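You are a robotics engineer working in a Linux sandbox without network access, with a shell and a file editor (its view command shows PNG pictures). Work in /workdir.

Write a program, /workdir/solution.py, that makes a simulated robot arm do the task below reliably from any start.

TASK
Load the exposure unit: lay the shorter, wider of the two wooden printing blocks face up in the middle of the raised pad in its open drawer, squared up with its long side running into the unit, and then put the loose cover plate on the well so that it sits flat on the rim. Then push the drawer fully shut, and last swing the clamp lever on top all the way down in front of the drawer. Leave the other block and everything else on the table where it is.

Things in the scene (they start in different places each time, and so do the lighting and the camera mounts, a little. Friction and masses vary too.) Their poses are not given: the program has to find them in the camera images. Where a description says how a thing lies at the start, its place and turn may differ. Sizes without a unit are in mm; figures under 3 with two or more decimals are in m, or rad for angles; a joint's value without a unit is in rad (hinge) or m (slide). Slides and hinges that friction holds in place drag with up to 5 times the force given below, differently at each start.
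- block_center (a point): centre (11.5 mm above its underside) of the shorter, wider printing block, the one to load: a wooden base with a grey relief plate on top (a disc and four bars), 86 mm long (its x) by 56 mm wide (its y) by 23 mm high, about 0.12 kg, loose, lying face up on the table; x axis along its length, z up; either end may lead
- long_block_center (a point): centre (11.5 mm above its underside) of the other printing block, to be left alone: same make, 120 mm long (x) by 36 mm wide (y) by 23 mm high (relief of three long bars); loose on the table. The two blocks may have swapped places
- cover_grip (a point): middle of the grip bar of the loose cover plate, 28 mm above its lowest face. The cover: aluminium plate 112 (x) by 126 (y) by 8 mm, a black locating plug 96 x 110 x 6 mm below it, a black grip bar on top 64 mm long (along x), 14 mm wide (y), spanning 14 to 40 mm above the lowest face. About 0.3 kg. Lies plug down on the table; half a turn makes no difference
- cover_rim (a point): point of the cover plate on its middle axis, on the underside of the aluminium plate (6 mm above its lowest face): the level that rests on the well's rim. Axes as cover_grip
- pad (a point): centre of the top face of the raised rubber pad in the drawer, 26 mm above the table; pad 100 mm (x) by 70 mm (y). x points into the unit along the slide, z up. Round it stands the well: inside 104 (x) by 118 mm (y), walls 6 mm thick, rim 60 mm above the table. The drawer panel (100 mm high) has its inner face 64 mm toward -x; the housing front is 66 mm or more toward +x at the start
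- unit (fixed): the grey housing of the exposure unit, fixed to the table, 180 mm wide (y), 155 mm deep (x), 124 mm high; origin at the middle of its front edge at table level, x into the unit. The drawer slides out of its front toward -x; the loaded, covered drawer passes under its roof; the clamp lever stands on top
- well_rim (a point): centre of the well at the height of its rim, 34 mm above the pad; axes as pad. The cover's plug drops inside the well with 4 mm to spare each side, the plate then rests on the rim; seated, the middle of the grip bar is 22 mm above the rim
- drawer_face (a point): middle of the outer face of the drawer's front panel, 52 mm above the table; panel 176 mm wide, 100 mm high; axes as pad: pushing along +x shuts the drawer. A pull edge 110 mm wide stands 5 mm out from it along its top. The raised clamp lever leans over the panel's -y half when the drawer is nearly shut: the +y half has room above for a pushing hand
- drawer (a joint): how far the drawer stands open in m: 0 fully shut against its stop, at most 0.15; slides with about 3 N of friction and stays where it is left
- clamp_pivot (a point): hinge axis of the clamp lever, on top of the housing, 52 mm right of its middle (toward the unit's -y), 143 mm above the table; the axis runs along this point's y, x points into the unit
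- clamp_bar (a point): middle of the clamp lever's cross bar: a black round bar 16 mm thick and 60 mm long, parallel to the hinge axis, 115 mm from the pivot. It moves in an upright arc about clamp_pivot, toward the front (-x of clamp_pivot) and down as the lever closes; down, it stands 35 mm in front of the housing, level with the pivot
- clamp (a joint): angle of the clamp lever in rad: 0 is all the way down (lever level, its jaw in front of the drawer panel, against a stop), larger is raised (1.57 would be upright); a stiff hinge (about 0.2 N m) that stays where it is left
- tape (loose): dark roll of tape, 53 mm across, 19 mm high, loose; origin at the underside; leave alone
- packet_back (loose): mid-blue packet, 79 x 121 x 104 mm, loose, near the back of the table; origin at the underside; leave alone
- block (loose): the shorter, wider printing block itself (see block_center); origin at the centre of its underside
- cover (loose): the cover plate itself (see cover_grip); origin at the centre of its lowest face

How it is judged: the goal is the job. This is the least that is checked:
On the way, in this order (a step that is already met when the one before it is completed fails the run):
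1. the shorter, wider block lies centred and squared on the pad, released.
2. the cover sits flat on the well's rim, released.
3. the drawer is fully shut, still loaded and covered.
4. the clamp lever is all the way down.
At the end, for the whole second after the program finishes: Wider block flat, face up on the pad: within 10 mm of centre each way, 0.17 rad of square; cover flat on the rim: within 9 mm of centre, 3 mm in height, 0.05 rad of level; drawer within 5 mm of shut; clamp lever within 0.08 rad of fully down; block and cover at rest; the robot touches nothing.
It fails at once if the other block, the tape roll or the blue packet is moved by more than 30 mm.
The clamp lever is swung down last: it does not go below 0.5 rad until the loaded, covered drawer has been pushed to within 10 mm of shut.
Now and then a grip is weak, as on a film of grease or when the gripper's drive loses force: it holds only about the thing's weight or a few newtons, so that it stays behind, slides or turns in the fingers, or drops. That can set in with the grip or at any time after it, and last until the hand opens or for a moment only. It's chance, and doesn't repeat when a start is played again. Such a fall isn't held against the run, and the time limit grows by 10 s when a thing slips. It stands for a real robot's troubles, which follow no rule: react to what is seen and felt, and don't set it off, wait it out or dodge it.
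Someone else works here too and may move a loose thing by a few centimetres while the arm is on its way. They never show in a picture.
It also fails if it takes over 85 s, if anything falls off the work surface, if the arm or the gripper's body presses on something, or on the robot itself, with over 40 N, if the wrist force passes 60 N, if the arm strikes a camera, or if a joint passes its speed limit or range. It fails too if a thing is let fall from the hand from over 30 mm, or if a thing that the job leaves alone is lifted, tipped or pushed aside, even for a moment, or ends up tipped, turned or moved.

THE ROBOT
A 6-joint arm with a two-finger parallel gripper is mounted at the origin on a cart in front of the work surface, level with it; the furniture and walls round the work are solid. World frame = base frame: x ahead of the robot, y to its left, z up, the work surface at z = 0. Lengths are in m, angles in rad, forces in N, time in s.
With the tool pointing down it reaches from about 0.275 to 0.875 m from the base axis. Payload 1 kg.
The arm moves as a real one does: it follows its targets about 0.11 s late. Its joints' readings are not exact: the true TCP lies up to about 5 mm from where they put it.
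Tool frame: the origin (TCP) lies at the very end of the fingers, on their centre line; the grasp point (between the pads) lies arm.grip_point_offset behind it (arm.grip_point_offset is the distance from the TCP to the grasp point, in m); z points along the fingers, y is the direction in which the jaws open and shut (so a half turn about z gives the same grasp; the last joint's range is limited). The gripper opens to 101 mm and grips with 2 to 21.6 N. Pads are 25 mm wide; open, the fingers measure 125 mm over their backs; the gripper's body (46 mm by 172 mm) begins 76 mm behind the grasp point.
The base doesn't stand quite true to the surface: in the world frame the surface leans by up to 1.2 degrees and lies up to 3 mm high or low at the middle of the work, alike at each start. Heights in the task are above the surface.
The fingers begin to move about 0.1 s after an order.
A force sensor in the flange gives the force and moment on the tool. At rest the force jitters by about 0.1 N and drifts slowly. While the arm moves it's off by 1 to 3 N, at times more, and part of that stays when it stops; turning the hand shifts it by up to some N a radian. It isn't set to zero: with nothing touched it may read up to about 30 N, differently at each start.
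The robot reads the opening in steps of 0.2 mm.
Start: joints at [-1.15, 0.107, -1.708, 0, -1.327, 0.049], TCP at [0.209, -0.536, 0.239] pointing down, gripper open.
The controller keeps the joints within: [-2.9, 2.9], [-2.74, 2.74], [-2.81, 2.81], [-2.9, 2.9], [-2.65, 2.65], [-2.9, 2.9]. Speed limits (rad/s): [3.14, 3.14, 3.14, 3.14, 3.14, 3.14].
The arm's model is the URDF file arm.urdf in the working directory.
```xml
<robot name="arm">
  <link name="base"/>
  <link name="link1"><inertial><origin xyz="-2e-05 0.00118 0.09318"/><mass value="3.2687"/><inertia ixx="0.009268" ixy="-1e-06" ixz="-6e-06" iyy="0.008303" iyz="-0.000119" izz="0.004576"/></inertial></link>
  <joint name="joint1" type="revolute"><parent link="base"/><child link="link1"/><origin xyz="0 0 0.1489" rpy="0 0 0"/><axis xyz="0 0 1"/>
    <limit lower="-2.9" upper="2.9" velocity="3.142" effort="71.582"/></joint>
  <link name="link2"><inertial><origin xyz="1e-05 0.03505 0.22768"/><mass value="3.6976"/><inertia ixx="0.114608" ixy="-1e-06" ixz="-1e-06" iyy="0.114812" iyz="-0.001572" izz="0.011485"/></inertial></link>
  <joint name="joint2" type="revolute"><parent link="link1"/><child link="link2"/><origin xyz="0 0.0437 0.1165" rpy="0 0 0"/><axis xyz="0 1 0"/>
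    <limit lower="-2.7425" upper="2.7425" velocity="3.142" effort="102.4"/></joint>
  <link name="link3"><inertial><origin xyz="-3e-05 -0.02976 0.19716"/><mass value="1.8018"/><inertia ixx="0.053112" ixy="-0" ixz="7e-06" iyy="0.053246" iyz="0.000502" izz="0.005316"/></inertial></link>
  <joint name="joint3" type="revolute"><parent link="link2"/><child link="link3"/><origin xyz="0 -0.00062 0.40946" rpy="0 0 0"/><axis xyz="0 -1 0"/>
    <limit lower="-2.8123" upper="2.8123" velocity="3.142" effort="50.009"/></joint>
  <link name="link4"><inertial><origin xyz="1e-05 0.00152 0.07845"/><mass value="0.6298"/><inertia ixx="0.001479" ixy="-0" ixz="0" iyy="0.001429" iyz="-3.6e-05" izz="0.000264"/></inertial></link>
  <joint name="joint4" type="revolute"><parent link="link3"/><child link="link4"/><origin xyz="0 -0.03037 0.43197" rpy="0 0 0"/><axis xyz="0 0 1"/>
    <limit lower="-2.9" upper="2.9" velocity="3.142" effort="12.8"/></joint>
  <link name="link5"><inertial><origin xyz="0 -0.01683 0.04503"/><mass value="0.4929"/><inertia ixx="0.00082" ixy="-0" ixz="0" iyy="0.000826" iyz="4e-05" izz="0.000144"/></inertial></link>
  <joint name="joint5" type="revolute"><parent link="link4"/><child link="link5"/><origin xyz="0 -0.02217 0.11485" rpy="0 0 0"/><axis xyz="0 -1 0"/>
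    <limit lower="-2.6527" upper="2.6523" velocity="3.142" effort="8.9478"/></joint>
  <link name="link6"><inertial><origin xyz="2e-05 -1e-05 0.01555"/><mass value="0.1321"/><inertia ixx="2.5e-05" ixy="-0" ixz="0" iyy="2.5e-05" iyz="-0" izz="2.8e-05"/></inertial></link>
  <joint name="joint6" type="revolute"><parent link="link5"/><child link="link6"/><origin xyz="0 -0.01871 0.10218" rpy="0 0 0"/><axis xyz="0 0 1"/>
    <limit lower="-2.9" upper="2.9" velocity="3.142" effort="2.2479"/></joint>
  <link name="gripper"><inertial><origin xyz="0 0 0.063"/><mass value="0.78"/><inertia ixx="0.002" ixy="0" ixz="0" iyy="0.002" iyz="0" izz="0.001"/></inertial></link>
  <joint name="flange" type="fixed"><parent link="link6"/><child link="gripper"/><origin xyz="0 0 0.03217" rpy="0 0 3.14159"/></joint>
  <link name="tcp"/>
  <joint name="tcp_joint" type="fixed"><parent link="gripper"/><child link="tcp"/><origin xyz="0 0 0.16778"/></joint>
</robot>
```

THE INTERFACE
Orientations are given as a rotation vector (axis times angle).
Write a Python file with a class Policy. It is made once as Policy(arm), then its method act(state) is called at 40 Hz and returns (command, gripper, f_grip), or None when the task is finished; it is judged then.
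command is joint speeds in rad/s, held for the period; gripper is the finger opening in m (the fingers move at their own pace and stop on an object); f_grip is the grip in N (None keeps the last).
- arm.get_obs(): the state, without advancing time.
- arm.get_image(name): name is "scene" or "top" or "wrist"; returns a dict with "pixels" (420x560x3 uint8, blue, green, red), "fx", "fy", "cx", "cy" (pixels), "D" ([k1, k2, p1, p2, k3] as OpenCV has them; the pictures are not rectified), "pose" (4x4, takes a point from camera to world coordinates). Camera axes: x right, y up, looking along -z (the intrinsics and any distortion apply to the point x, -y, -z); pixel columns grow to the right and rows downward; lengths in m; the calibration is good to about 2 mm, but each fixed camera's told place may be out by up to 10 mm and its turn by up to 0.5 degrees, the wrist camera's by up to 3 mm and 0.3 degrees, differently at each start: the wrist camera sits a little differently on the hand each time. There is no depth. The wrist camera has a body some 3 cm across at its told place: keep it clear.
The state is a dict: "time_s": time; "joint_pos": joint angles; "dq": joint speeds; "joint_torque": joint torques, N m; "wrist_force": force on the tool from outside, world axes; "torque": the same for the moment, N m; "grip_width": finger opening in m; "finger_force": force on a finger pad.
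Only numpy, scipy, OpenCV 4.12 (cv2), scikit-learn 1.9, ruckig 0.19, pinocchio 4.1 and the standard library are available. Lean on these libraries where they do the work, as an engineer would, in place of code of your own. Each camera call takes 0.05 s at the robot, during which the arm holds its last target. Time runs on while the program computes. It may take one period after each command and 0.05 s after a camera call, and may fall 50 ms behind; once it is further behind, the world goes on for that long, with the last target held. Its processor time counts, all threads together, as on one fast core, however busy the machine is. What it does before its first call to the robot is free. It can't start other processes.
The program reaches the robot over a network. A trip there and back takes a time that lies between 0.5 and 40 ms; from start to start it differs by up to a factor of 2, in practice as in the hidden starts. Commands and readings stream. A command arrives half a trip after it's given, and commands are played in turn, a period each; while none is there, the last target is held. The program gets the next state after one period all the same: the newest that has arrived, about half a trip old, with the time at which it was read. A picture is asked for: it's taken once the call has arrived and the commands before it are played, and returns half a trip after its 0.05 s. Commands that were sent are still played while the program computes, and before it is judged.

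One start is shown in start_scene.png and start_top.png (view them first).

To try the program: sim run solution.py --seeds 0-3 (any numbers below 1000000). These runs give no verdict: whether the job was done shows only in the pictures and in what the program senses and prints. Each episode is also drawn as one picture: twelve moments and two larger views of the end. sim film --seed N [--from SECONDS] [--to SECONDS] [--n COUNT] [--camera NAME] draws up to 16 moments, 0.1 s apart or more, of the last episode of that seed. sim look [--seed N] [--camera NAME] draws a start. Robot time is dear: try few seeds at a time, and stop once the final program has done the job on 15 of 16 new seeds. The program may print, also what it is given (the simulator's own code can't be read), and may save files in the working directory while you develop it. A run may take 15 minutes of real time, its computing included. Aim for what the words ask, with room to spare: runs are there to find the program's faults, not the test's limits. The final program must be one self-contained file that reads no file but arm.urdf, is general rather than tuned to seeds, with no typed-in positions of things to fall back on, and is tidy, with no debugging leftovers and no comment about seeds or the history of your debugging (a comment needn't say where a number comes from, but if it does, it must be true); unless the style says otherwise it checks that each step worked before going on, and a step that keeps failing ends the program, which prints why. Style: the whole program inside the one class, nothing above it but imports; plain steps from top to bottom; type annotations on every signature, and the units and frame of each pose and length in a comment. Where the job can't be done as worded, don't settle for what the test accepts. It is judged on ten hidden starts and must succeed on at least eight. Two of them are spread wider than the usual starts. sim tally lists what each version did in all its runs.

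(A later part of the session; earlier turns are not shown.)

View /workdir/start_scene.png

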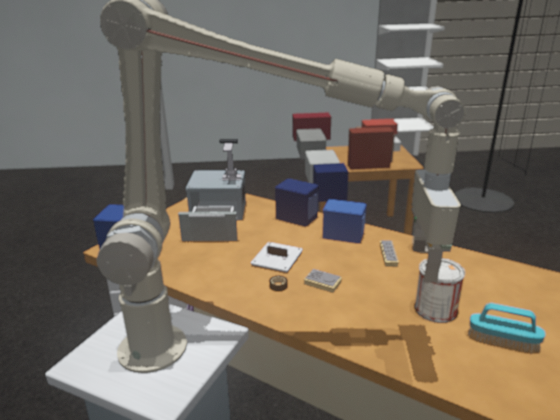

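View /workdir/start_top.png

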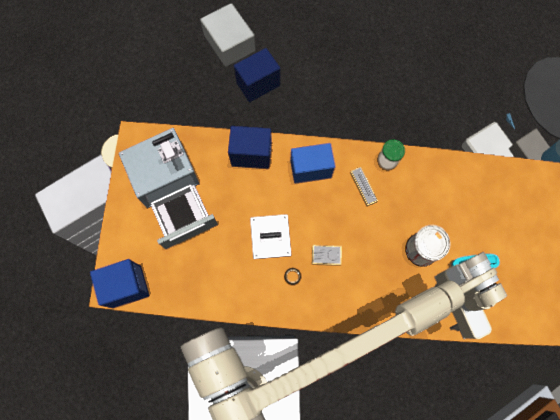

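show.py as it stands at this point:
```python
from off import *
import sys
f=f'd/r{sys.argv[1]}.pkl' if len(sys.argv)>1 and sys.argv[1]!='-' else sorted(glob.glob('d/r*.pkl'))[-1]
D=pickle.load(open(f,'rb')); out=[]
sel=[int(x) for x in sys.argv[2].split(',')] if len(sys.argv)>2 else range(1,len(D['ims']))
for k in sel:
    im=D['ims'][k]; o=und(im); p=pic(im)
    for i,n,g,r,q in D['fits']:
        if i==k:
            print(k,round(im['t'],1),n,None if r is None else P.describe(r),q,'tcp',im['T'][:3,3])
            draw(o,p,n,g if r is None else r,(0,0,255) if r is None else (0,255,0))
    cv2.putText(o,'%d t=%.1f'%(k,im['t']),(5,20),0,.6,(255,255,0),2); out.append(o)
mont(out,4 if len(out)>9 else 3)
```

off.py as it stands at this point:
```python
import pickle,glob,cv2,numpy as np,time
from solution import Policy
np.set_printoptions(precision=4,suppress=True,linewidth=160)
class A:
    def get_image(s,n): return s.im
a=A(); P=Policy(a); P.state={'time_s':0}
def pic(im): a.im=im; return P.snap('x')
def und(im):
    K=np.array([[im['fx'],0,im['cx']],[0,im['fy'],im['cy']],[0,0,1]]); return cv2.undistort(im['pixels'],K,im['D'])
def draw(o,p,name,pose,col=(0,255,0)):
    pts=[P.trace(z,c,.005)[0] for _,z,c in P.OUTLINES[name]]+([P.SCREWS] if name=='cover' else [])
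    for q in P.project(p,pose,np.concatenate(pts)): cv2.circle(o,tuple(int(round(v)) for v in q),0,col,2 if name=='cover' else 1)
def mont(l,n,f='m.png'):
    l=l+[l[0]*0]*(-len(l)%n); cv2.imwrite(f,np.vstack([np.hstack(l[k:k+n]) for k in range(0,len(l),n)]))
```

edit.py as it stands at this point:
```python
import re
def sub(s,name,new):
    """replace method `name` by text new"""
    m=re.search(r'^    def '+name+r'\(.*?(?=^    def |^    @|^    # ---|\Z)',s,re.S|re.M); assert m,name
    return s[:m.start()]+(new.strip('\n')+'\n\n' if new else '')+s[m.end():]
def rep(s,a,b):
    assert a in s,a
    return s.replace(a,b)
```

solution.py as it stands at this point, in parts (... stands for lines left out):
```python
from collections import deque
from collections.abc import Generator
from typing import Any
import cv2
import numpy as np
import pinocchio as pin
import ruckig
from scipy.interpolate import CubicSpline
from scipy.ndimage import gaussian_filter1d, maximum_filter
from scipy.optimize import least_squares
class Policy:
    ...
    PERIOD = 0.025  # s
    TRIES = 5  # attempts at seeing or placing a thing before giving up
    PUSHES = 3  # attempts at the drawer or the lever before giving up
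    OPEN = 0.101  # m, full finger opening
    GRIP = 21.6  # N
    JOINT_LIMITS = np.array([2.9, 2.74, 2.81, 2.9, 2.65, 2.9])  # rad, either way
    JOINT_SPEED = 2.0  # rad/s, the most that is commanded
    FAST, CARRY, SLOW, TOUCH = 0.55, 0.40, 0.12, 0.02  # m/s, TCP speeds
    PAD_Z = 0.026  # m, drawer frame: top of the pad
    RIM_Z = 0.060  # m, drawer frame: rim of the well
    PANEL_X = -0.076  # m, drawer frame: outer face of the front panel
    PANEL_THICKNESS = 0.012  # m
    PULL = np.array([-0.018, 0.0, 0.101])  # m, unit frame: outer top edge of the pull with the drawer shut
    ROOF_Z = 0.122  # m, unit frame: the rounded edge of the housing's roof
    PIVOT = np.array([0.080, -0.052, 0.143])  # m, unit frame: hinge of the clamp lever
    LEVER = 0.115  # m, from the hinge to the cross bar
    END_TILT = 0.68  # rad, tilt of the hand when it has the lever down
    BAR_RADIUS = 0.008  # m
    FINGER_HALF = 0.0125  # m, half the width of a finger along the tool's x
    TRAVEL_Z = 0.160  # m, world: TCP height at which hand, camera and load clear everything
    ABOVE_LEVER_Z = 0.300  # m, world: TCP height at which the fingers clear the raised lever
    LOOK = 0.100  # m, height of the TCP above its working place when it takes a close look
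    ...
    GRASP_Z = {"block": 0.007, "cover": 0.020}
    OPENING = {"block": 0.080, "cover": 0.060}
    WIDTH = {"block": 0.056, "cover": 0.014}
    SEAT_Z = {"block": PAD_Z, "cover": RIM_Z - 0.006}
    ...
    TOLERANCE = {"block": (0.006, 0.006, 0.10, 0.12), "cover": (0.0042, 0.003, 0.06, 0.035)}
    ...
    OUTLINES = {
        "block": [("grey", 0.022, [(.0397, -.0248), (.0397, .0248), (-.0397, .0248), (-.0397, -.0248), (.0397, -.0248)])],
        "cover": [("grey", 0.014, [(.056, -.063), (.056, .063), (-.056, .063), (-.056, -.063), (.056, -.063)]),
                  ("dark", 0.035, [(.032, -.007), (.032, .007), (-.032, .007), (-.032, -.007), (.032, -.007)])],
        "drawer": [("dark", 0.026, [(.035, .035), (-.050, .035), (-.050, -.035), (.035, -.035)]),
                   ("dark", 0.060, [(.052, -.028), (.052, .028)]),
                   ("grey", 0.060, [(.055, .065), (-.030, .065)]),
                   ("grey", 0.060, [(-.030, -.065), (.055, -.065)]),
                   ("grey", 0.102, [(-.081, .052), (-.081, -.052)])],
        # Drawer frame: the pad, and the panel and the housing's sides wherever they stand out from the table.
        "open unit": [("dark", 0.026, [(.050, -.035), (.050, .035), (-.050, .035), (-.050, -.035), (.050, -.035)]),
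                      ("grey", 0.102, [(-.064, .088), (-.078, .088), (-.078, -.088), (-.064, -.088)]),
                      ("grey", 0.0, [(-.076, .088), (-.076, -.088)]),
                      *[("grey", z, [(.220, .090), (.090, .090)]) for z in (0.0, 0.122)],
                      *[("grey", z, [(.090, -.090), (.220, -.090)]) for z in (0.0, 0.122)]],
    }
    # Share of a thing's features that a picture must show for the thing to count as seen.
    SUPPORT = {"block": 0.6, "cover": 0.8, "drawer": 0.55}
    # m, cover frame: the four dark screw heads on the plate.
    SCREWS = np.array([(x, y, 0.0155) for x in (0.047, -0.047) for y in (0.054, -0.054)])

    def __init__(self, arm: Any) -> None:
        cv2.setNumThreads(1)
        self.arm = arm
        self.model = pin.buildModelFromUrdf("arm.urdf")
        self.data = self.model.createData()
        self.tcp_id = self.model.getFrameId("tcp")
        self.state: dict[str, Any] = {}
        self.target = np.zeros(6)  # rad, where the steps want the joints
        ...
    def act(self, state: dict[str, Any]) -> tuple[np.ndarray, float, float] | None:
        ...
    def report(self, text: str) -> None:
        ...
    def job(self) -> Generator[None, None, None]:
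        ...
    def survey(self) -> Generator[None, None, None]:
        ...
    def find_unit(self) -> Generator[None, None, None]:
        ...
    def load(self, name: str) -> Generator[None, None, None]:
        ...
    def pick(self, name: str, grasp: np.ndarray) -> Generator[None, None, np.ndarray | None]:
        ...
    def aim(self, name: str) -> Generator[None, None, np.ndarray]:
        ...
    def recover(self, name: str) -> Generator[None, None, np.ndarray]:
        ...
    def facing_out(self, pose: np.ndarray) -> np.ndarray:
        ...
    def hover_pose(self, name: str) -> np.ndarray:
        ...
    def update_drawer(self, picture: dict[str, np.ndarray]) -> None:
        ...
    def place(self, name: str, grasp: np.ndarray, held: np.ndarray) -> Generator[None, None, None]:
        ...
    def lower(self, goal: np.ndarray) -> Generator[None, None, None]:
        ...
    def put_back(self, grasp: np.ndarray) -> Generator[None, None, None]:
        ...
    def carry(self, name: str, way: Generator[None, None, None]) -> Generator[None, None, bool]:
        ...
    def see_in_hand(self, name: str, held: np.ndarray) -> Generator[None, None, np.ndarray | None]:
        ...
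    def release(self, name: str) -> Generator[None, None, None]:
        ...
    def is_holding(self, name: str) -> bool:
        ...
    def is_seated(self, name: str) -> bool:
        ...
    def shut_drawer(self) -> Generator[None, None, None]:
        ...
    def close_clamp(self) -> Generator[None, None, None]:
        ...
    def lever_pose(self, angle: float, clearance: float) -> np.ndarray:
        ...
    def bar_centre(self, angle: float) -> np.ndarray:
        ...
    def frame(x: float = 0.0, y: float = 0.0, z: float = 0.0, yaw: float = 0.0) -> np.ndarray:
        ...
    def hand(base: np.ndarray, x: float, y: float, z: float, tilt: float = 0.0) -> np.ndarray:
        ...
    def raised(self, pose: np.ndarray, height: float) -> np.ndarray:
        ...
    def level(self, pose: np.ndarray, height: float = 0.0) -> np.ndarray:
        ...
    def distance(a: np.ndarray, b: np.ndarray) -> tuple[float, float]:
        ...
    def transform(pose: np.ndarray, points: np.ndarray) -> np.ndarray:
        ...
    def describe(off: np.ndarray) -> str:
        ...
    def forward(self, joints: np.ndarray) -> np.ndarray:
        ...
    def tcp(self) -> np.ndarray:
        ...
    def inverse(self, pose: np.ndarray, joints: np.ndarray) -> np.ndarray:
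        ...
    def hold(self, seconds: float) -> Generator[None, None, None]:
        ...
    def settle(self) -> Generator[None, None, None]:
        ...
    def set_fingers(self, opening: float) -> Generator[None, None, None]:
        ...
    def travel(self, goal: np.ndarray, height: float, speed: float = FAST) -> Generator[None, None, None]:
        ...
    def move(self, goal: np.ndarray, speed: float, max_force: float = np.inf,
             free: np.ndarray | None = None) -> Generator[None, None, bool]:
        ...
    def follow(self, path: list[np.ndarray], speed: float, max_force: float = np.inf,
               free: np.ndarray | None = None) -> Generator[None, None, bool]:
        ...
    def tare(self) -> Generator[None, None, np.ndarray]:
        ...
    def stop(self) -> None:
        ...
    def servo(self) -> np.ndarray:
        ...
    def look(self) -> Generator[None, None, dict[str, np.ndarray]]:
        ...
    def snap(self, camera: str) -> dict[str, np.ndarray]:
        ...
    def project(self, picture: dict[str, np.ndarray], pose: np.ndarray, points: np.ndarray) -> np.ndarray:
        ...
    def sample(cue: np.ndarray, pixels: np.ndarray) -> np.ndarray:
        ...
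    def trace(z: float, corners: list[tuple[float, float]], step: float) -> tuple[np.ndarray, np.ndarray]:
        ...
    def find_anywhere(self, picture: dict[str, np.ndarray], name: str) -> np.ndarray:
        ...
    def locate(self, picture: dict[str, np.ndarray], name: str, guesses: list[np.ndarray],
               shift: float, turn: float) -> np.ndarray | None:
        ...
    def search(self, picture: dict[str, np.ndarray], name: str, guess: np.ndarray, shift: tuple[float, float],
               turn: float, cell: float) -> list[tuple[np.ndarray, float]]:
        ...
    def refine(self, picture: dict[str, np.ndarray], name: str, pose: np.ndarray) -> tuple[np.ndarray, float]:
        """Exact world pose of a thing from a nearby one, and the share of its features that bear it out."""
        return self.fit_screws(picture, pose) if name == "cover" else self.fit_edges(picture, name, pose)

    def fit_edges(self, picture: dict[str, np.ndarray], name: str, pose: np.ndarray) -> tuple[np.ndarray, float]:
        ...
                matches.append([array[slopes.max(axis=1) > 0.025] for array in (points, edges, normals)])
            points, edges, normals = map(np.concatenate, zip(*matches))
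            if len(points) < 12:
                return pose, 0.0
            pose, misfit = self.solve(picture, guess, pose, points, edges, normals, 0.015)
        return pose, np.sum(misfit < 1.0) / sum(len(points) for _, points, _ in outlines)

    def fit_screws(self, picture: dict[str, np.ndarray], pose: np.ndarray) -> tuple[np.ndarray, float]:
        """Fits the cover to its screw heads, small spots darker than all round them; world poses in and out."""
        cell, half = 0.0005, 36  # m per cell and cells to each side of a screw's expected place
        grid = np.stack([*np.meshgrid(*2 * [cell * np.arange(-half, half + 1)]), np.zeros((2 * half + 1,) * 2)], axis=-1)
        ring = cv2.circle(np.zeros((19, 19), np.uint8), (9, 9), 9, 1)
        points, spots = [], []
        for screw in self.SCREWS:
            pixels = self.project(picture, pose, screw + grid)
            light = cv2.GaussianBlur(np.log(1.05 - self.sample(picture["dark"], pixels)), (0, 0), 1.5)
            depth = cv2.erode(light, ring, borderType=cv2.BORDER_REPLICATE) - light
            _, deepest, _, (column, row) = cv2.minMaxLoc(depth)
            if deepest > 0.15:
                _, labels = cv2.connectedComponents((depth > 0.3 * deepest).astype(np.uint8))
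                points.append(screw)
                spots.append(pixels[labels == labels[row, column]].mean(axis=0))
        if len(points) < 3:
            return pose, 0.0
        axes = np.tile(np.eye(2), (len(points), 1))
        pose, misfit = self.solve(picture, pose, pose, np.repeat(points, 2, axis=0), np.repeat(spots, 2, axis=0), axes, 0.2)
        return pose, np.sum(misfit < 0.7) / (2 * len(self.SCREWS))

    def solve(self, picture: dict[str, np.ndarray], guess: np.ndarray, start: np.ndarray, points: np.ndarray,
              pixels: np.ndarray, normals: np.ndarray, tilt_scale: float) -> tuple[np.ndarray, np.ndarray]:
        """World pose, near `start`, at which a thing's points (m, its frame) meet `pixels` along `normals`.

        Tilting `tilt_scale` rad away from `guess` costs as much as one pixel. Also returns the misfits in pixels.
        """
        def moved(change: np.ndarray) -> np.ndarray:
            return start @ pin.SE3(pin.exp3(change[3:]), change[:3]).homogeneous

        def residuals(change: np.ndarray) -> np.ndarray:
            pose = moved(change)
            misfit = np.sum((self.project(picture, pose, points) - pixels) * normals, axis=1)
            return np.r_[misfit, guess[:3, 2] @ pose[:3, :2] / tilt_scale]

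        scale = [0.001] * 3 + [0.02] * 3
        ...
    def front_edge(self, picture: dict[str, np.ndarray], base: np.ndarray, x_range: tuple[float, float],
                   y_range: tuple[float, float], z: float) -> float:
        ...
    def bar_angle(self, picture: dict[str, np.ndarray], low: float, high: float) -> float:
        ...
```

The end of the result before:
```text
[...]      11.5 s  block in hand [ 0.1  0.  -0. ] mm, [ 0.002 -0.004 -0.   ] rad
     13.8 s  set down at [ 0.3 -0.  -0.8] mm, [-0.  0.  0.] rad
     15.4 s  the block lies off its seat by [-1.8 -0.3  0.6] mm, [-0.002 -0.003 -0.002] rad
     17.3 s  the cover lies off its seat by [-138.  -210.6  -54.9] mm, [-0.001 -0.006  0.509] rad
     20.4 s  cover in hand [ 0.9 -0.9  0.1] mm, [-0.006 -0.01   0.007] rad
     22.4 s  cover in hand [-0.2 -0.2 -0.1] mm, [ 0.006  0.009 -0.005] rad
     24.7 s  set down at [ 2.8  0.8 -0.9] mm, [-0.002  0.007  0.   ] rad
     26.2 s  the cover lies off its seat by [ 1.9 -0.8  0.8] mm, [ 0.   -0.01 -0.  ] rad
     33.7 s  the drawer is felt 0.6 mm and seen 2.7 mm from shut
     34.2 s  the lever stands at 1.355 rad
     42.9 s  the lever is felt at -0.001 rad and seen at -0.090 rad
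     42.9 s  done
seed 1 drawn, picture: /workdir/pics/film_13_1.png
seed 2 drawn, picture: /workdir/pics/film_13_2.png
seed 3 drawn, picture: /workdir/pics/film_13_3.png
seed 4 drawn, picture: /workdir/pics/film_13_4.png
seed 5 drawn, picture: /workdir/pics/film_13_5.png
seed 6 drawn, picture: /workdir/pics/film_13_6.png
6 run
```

```bash
cd /workdir; sed -i "s/s.id='%d'%(_t.time()\*10%1e7)/s.id='%d'%(_t.time_ns()\/\/1000%10**11)/" devtail.txt; python show.py 2225218 1,2,7,8,9,12 | cut -c1-120; cp m.png m2.png; cat > lev.py <<'E'
from off import *
import sys
out=[]
for i in sys.argv[1:]:
    D=pickle.load(open(f'd/r{i}.pkl','rb')); P.poses=D['poses']
    for im in D['ims'][-2:]:
        o=und(im); p=pic(im); U=P.poses['unit']
        for a,c in ((0,(0,255,0)),(.1,(0,255,255))):
            for q in P.project(p,U,P.bar_centre(a)+np.outer(np.linspace(-.03,.03,20),(0,1,0))): cv2.circle(o,tuple(q.round().astype(int)),0,c,2)
        for q in P.project(p,U,np.array([(x,y,.123) for x in np.linspace(0,.155,20) for y in (-.09,.09)]+[(0,y,.123) for y in np.linspace(-.09,.09,20)])): cv2.circle(o,tuple(q.round().astype(int)),0,(0,0,255),2)
        out.append(o)
mont(out,4)
E
python lev.py 2225217 2226129 2226156 2222709
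```

View /workdir/m2.png

View /workdir/m.png

```text
1 3.0 drawer [464.7 199.3   3.8] mm, [ 0.002 -0.01   0.504] rad 0.99 tcp [0.4653 0.1942 0.3013]
2 4.0 drawer [463.9 199.    0.5] mm, [ 0.001 -0.004  0.504] rad 0.99 tcp [0.4734 0.2042 0.2061]
7 17.3 block [462.8 198.   27.8] mm, [-0.003 -0.001  0.502] rad 1.0 tcp [0.4635 0.1984 0.134 ]
7 17.3 drawer [465.6 200.    0.8] mm, [ 0.003 -0.025  0.505] rad 0.86 tcp [0.4635 0.1984 0.134 ]
8 19.6 cover [ 485.8 -139.8    1. ] mm, [-0.    -0.008  1.409] rad 1.0 tcp [ 0.488  -0.1474  0.1202]
9 22.7 cover [ 486.9 -139.9   21.6] mm, [-0.001 -0.003  1.413] rad 1.0 tcp [ 0.4865 -0.1403  0.0418]
12 34.0 cover [ 486.7 -139.6   21.7] mm, [ 0.005 -0.008  1.412] rad 1.0 tcp [ 0.4862 -0.1404  0.0412]
```

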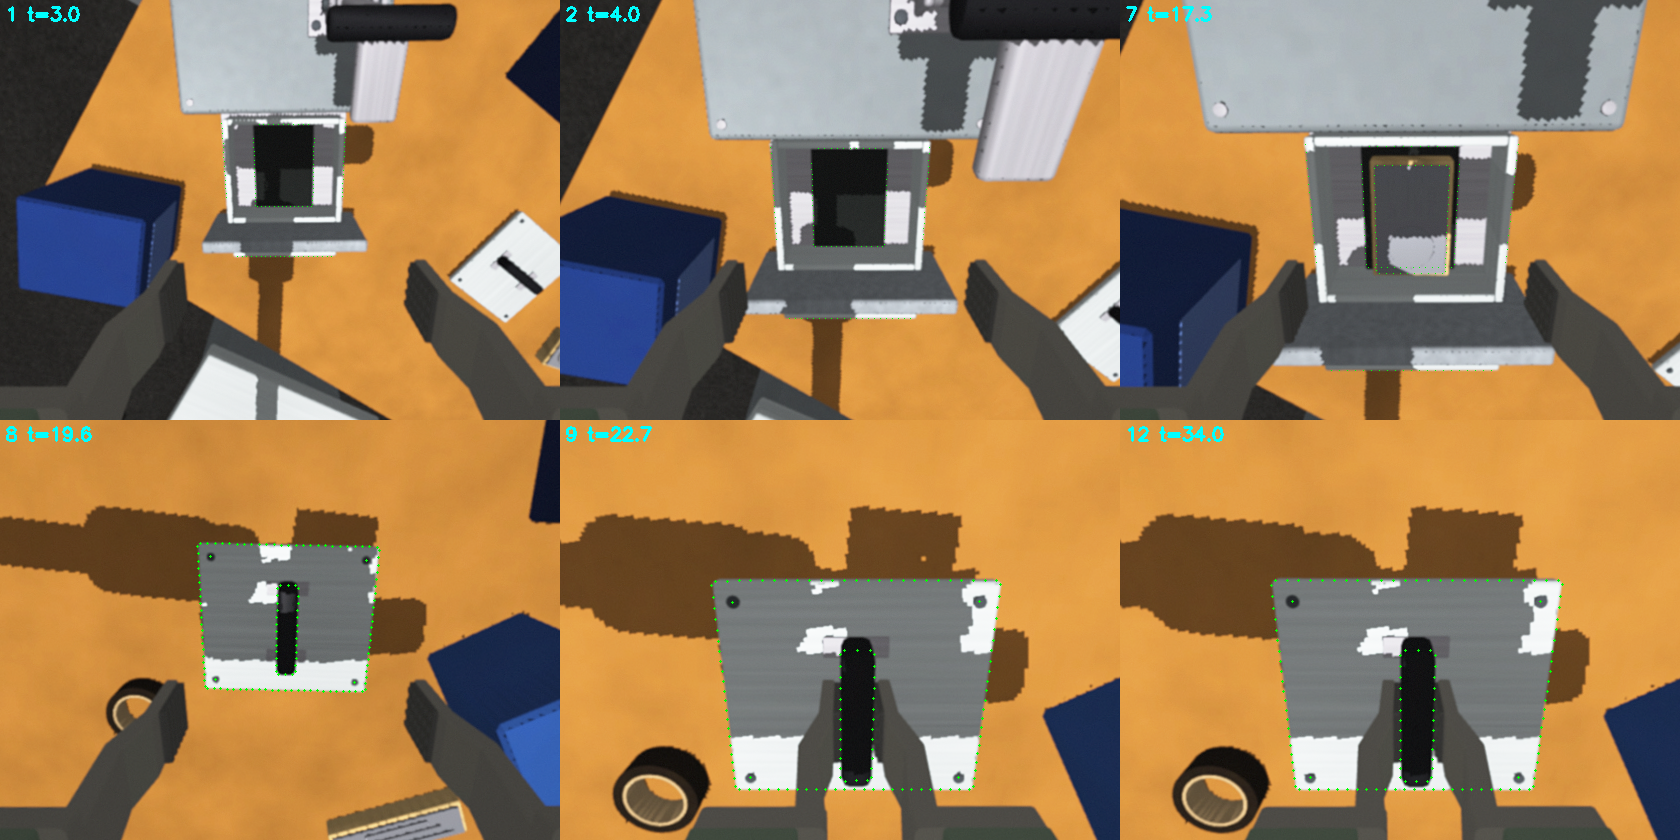

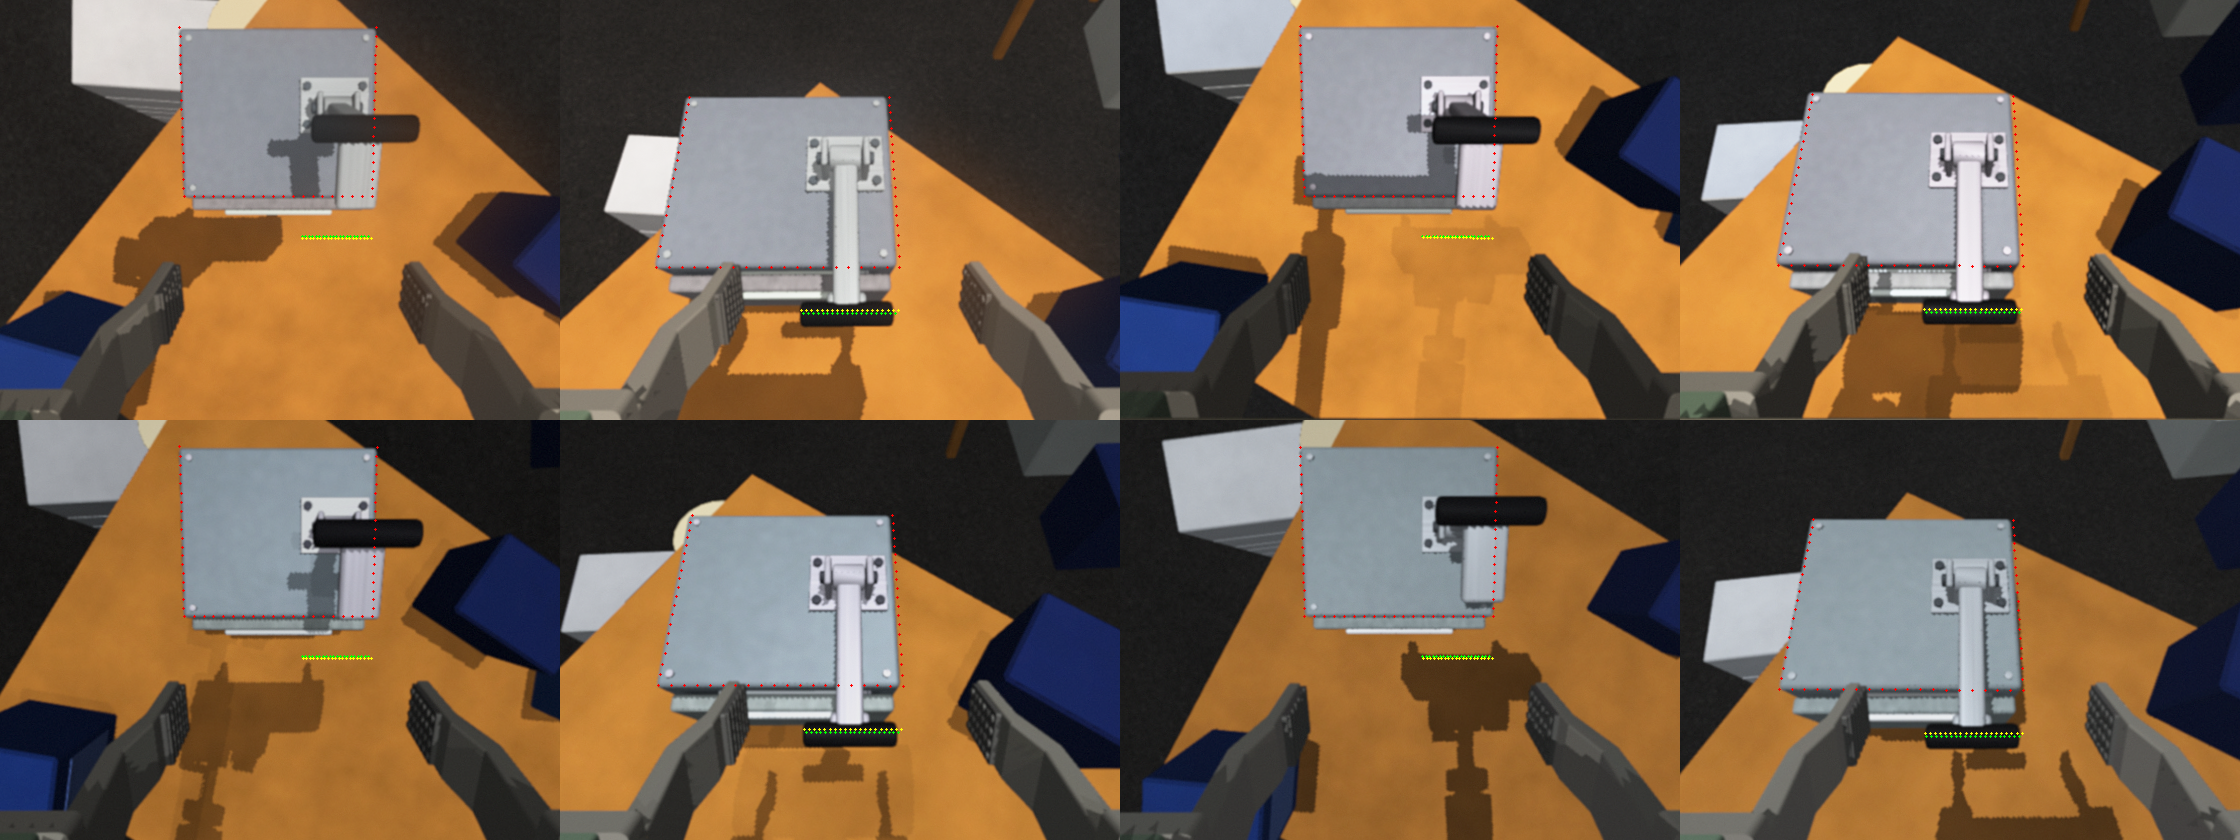

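```bash
cd /workdir; python show.py 2225218 10,13,16 | cut -c1-120
```

View /workdir/m.png

```text
10 25.0 cover None 0.75 tcp [0.4654 0.199  0.1609]
13 36.3 cover None 0.75 tcp [0.4654 0.199  0.1609]
16 47.7 cover None 0.75 tcp [0.4654 0.1989 0.1609]
```

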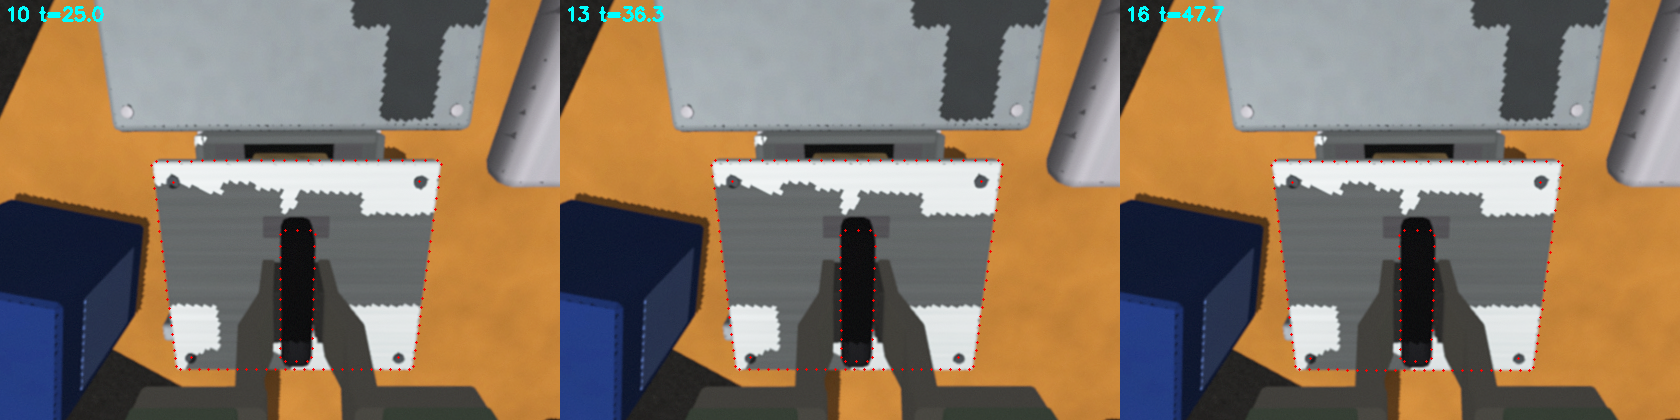

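```bash
cd /workdir; python - <<'E'
from edit import *
s=open('solution.py').read()
s=sub(s,'fit_screws','''
    def fit_screws(self, picture: dict[str, np.ndarray], pose: np.ndarray) -> tuple[np.ndarray, float]:
        """Fits the cover to its screw heads, round which the light rises on every side; world poses in and out."""
        cell = 0.0005  # m
        across = cell * np.arange(-40, 41)
        grid = np.stack([*np.meshgrid(across, across), np.zeros((len(across), len(across)))], axis=-1)
        offsets = grid[30:-30, 30:-30, :2]
        radii = np.linalg.norm(offsets, axis=-1, keepdims=True)
        ring = np.exp(-((radii - self.SCREW_RADIUS) / 0.0008) ** 2)
        outward = (ring / ring.sum() * offsets / (radii + 1e-9)).astype(np.float32)
        points, spots = [], []
        for screw in self.SCREWS:
            pixels = self.project(picture, pose, screw + grid)
            light = cv2.GaussianBlur(np.log(1.05 - self.sample(picture["dark"], pixels)), (0, 0), 1.0)
            slope = np.stack(np.gradient(light)[::-1], axis=-1)
            slope /= np.linalg.norm(slope, axis=-1, keepdims=True) + 0.03
            roundness = cv2.filter2D(slope[..., 0], -1, outward[..., 0]) + cv2.filter2D(slope[..., 1], -1, outward[..., 1])
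            _, peak, _, (column, row) = cv2.minMaxLoc(roundness)
            if peak > 0.35:
                _, labels = cv2.connectedComponents((roundness > 0.7 * peak).astype(np.uint8))
                spot = labels == labels[row, column]
                points.append(screw)
                spots.append(np.average(pixels[spot], axis=0, weights=roundness[spot] - 0.7 * peak))
                self.dbg.append(round(peak,2))
        if len(points) < 3:
            return pose, 0.0
        axes = np.tile(np.eye(2), (len(points), 1))
        pose, misfit = self.solve(picture, pose, pose, np.repeat(points, 2, axis=0), np.repeat(spots, 2, axis=0), axes, 0.2)
        self.dbg.append(round(misfit.max(),2))
        return pose, len(points) / len(self.SCREWS) if misfit.max() < 1.5 else 0.0
''')
s=rep(s,'"cover": 0.8,','"cover": 0.7,')
s=rep(s,'for y in (0.054, -0.054)])\n','for y in (0.054, -0.054)])\n    SCREW_RADIUS = 0.0028  # m\n    dbg = []\n')
open('solution.py','w').write(s)
E
cat > t4.py <<'E'
from off import *
import copy
base=copy.deepcopy(P.OUTLINES['drawer'])
V={'base':base,'nofront':[("dark",.026,[(.035,.035),(-.04,.035)]),("dark",.026,[(-.04,-.035),(.035,-.035)])]+base[1:]}
V['nofront82']=V['nofront'][:-1]+[("grey", 0.102, [(-.082, .052), (-.082, -.052)])]
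V['nopull']=V['nofront'][:-1]
for f in sorted(glob.glob('d/r*.pkl'))[2:]:
    D=pickle.load(open(f,'rb')); print(f)
    for i,n,g,r,q in D['fits']:
        if n=='cover':
            P.dbg.clear(); r2,s=P.refine(pic(D['ims'][i]),n,g); print('  ',i,np.array(P.dbg),s,P.describe(np.linalg.inv(r)@r2) if r is not None else None)
    for k,v in V.items():
        P.OUTLINES['drawer']=v; ref=D['poses']['drawer']; o=[]
        for i,n,g,r,q in D['fits']:
            if n=='drawer' and r is not None:
                r2,s=P.refine(pic(D['ims'][i]),n,r); o.append(f"{np.round((np.linalg.inv(ref)@P.level(r2,.06))[:3,3]*1e3,1)} {r2[2,0]:.3f} {s:.2f}")
        print('   %10s'%k,*o)
E
python t4.py
```

```text
d/r2220326.pkl
   7 [0.83 0.83 0.82 0.82 0.06] 1.0 [-0.  -0.  -1.1] mm, [0.    0.001 0.   ] rad
   8 [0.85 0.85 0.85 0.78 0.32] 1.0 [-0.1  0.1 -0.8] mm, [-0.003  0.003 -0.002] rad
   9 [0.85 0.84 0.85 0.79 0.1 ] 1.0 [-0.2 -0.  -1. ] mm, [-0.007  0.004  0.   ] rad
   10 [0.83 0.83 0.83 0.81 0.01] 1.0 [-0.  0. -1.] mm, [-0.004  0.001  0.001] rad
         base [-1.8  0.4  2.7] 0.019 0.92 [-1.7  0.   0.7] 0.016 1.00 [-1.2  0.1  0. ] 0.021 0.90
      nofront [-1.3  0.4  3.7] 0.085 0.96 [-1.6  0.   0.9] 0.032 1.00 [-1.   0.1  0.4] 0.034 0.99
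    nofront82 [-1.   0.3  3. ] 0.122 0.92 [-1.5  0.   0.1] 0.058 0.99 [-0.9  0.1  0.1] 0.048 0.99
       nopull [-1.8  0.5  6.5] 0.019 1.00 [-1.8  0.   1.6] 0.016 1.00 [-1.1  0.1  0.9] 0.019 1.00
d/r2222709.pkl
   7 [0.83 0.83 0.81 0.82 0.01] 1.0 [-0.  0. -0.] mm, [ 0.002 -0.    -0.   ] rad
   8 [0.85 0.86 0.84 0.79 0.19] 1.0 [-0.1  0.1  0.2] mm, [-0.007  0.001 -0.   ] rad
   9 [0.85 0.85 0.84 0.83 0.05] 1.0 [-0.1  0.   0.1] mm, [-0.003  0.002 -0.   ] rad
   10 [0.84 0.84 0.83 0.82 0.15] 1.0 [ 0.  -0.   0.1] mm, [-0.002  0.    -0.   ] rad
         base [-0.6  0.1  2.1] 0.018 1.00 [-0.5 -0.1  0.6] 0.016 1.00 [0.  0.  0.1] 0.035 0.87
      nofront [-0.3  0.1  2.8] 0.068 0.99 [-0.5 -0.1  0.8] 0.030 1.00 [0.1 0.  0.2] 0.039 1.00
    nofront82 [0.  0.1 2.1] 0.105 0.98 [-0.3 -0.1  0. ] 0.058 1.00 [ 0.1  0.  -0.2] 0.052 0.95
       nopull [-0.7  0.2  4.9] 0.017 1.00 [-0.6 -0.   1.5] 0.016 1.00 [-0.1 -0.   0.6] 0.023 1.00
d/r2225217.pkl
   8 [0.79 0.79 0.8  0.78 0.08] 1.0 [-0. -0.  0.] mm, [ 0.003 -0.    -0.   ] rad
   9 [0.79 0.73 0.8  0.79 0.12] 1.0 [ 0.4 -0.2  0.9] mm, [ 0.006 -0.013 -0.002] rad
   10 [0.82 0.79 0.82 0.8  0.27] 1.0 [ 0.4 -0.2  0.6] mm, [ 0.001 -0.004 -0.001] rad
   11 [0.82 0.81 0.82 0.82 0.03] 1.0 [ 0.  -0.   0.1] mm, [ 0.001 -0.002  0.   ] rad
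   12 [0.38 0.39 0.36 0.04] 0.75 None
   12 [0.8  0.8  0.8  0.79 0.04] 1.0 [-0.1 -0.  -0.1] mm, [0.    0.001 0.   ] rad
         base [-0.4  0.9  2.9] 0.010 0.86 [-13.7   1.3   7.2] 0.006 0.64 [-0.4 -0.1  0. ] 0.003 1.00 [0.1 0.  0.1] 0.031 0.87
      nofront [0.1 1.  4.3] 0.108 0.95 [-0.2  1.4  5.2] 0.059 0.96 [-0.2 -0.   0.6] 0.028 1.00 [0.1 0.  0.2] 0.032 1.00
    nofront82 [0.4 1.  3.6] 0.137 0.95 [-0.6  1.4  6.9] 0.009 0.78 [-0.1 -0.1  0.1] 0.051 1.00 [ 0.2  0.1 -0.1] 0.047 0.97
       nopull [-0.6  1.4  7.1] 0.012 0.91 [-0.6  1.4  7.1] 0.007 0.93 [-0.4 -0.1  1.1] 0.007 1.00 [ 0.  -0.2  0.5] 0.023 1.00
d/r2225218.pkl
   8 [0.82 0.83 0.81 0.8  0.09] 1.0 [-0.  0.  0.] mm, [ 0.003 -0.001 -0.001] rad
   9 [0.84 0.8  0.82 0.82 0.14] 1.0 [ 0.1 -0.1  0.2] mm, [-0.001 -0.002 -0.001] rad
   10 [0.69 0.83 0.8  0.84 0.33] 1.0 None
   11 [0.82 0.79 0.81 0.81 0.22] 1.0 [ 0.1 -0.1  0.3] mm, [ 0.001 -0.005 -0.   ] rad
   12 [0.84 0.81 0.82 0.8  0.27] 1.0 [0.1 0.  0.1] mm, [-0.001  0.002 -0.   ] rad
   13 [0.7  0.84 0.79 0.84 0.49] 1.0 None
   14 [0.82 0.8  0.81 0.8  0.18] 1.0 [ 0.1 -0.   0.3] mm, [ 0.001 -0.005 -0.   ] rad
   15 [0.84 0.78 0.83 0.83 0.19] 1.0 [ 0.2 -0.   0.3] mm, [ 0.003 -0.001 -0.001] rad
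   16 [0.69 0.84 0.8  0.84 0.25] 1.0 None
   17 [0.83 0.81 0.8  0.82 0.12] 1.0 [-0.  -0.   0.1] mm, [ 0.     0.002 -0.   ] rad
   18 [0.85 0.77 0.81 0.82 0.38] 1.0 [ 0.2 -0.1  0.4] mm, [-0.001 -0.002  0.001] rad
   19 [0.7  0.84 0.79 0.84 0.27] 1.0 None
   20 [0.82 0.77 0.8  0.81 0.2 ] 1.0 [0.1 0.  0.1] mm, [0.003 0.003 0.   ] rad
   21 [0.84 0.79 0.81 0.82 0.48] 1.0 [ 0.  -0.1  0.1] mm, [ 0.001  0.003 -0.   ] rad
   22 [0.7  0.84 0.78 0.85 0.47] 1.0 None
   23 [0.82 0.79 0.81 0.81 0.29] 1.0 [ 0.  -0.1  0.2] mm, [ 0.003 -0.003 -0.   ] rad
         base [-0.3 -0.4  3.1] 0.011 0.99 [-0.8 -0.2 -0.3] 0.005 0.99 [ 0.  -0.   0.1] 0.025 0.87
      nofront [-0.2 -0.4  3.2] 0.018 0.99 [-0.7 -0.2 -0.1] 0.012 1.00 [0.  0.  0.1] 0.028 0.98
    nofront82 [ 0.1 -0.4  2. ] 0.066 0.98 [-0.5 -0.2 -0.6] 0.037 0.97 [ 0.2  0.  -0.2] 0.042 0.96
       nopull [-0.4 -0.4  4. ] 0.014 1.00 [-0.8 -0.3  0.5] 0.002 1.00 [-0.  -0.1  0.2] 0.022 1.00
d/r2226129.pkl
   7 [0.82 0.83 0.83 0.78 0.04] 1.0 [-0.1 -0.1  0. ] mm, [-0.009  0.008  0.001] rad
   8 [0.86 0.86 0.86 0.86 0.1 ] 1.0 [ 0. -0. -0.] mm, [-0.004  0.002  0.001] rad
   9 [0.86 0.86 0.83 0.85 0.36] 1.0 [-0.1 -0.  -0.1] mm, [0.    0.001 0.   ] rad
   10 [0.85 0.85 0.81 0.79 0.07] 1.0 [-0.1 -0.  -0.2] mm, [0.001 0.002 0.001] rad
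         base [-0.2 -0.7  9.6] -0.230 0.69 [-13.2  -0.6   5. ] 0.004 0.66 [-0.2 -0.4  0.7] 0.005 1.00 [0.1 0.  0.1] 0.023 0.87 [ 3.7 -0.3  3. ] -0.075 0.57
      nofront [-0.5 -0.7  4.1] -0.108 0.88 [-10.3  -0.6   4.8] 0.005 0.65 [-0.  -0.4  1.2] 0.027 0.99 [0.1 0.  0.1] 0.025 1.00 [ 3.7 -0.3  3. ] -0.071 0.67
    nofront82 [-0.3 -0.7  4.3] -0.168 0.81 [-10.3  -0.6   4.8] 0.005 0.65 [ 0.1 -0.4  0.7] 0.049 0.96 [ 0.2  0.  -0.3] 0.038 0.96 [ 3.8 -0.3  2.2] -0.054 0.66
       nopull [-0.5 -0.7  5.1] -0.031 0.88 [-10.3  -0.6   4.8] 0.005 0.83 [-0.2 -0.3  2. ] 0.006 1.00 [-0.   0.   0.5] 0.013 1.00 [ 8.6 -0.3  1.8] -0.057 0.53
d/r2226156.pkl
   7 [0.83 0.84 0.83 0.83 0.02] 1.0 [ 0.   0.  -0.2] mm, [-0.     0.     0.001] rad
   8 [0.85 0.86 0.86 0.84 0.1 ] 1.0 [-0.  -0.1 -0.1] mm, [ 0.004  0.006 -0.003] rad
   9 [0.86 0.85 0.85 0.86 0.19] 1.0 [0.  0.1 0. ] mm, [-0.001  0.002  0.001] rad
   10 [0.84 0.84 0.83 0.83 0.05] 1.0 [-0.  -0.  -0.1] mm, [-0.003  0.003  0.001] rad
         base [-1.1  0.   1.5] 0.012 1.00 [-0.8 -0.1 -0.2] 0.008 1.00 [0. 0. 0.] 0.028 0.87
      nofront [-1.   0.   1.7] 0.051 1.00 [-0.6 -0.1  0.3] 0.029 1.00 [0.  0.  0.1] 0.030 1.00
    nofront82 [-0.7  0.   0.7] 0.097 0.95 [-0.5 -0.1 -0.2] 0.052 1.00 [ 0.1 -0.  -0.3] 0.043 1.00
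       nopull [-1.2  0.   3.8] 0.012 1.00 [-0.9 -0.1  1. ] 0.009 1.00 [-0.1  0.1  0.3] 0.021 1.00
```

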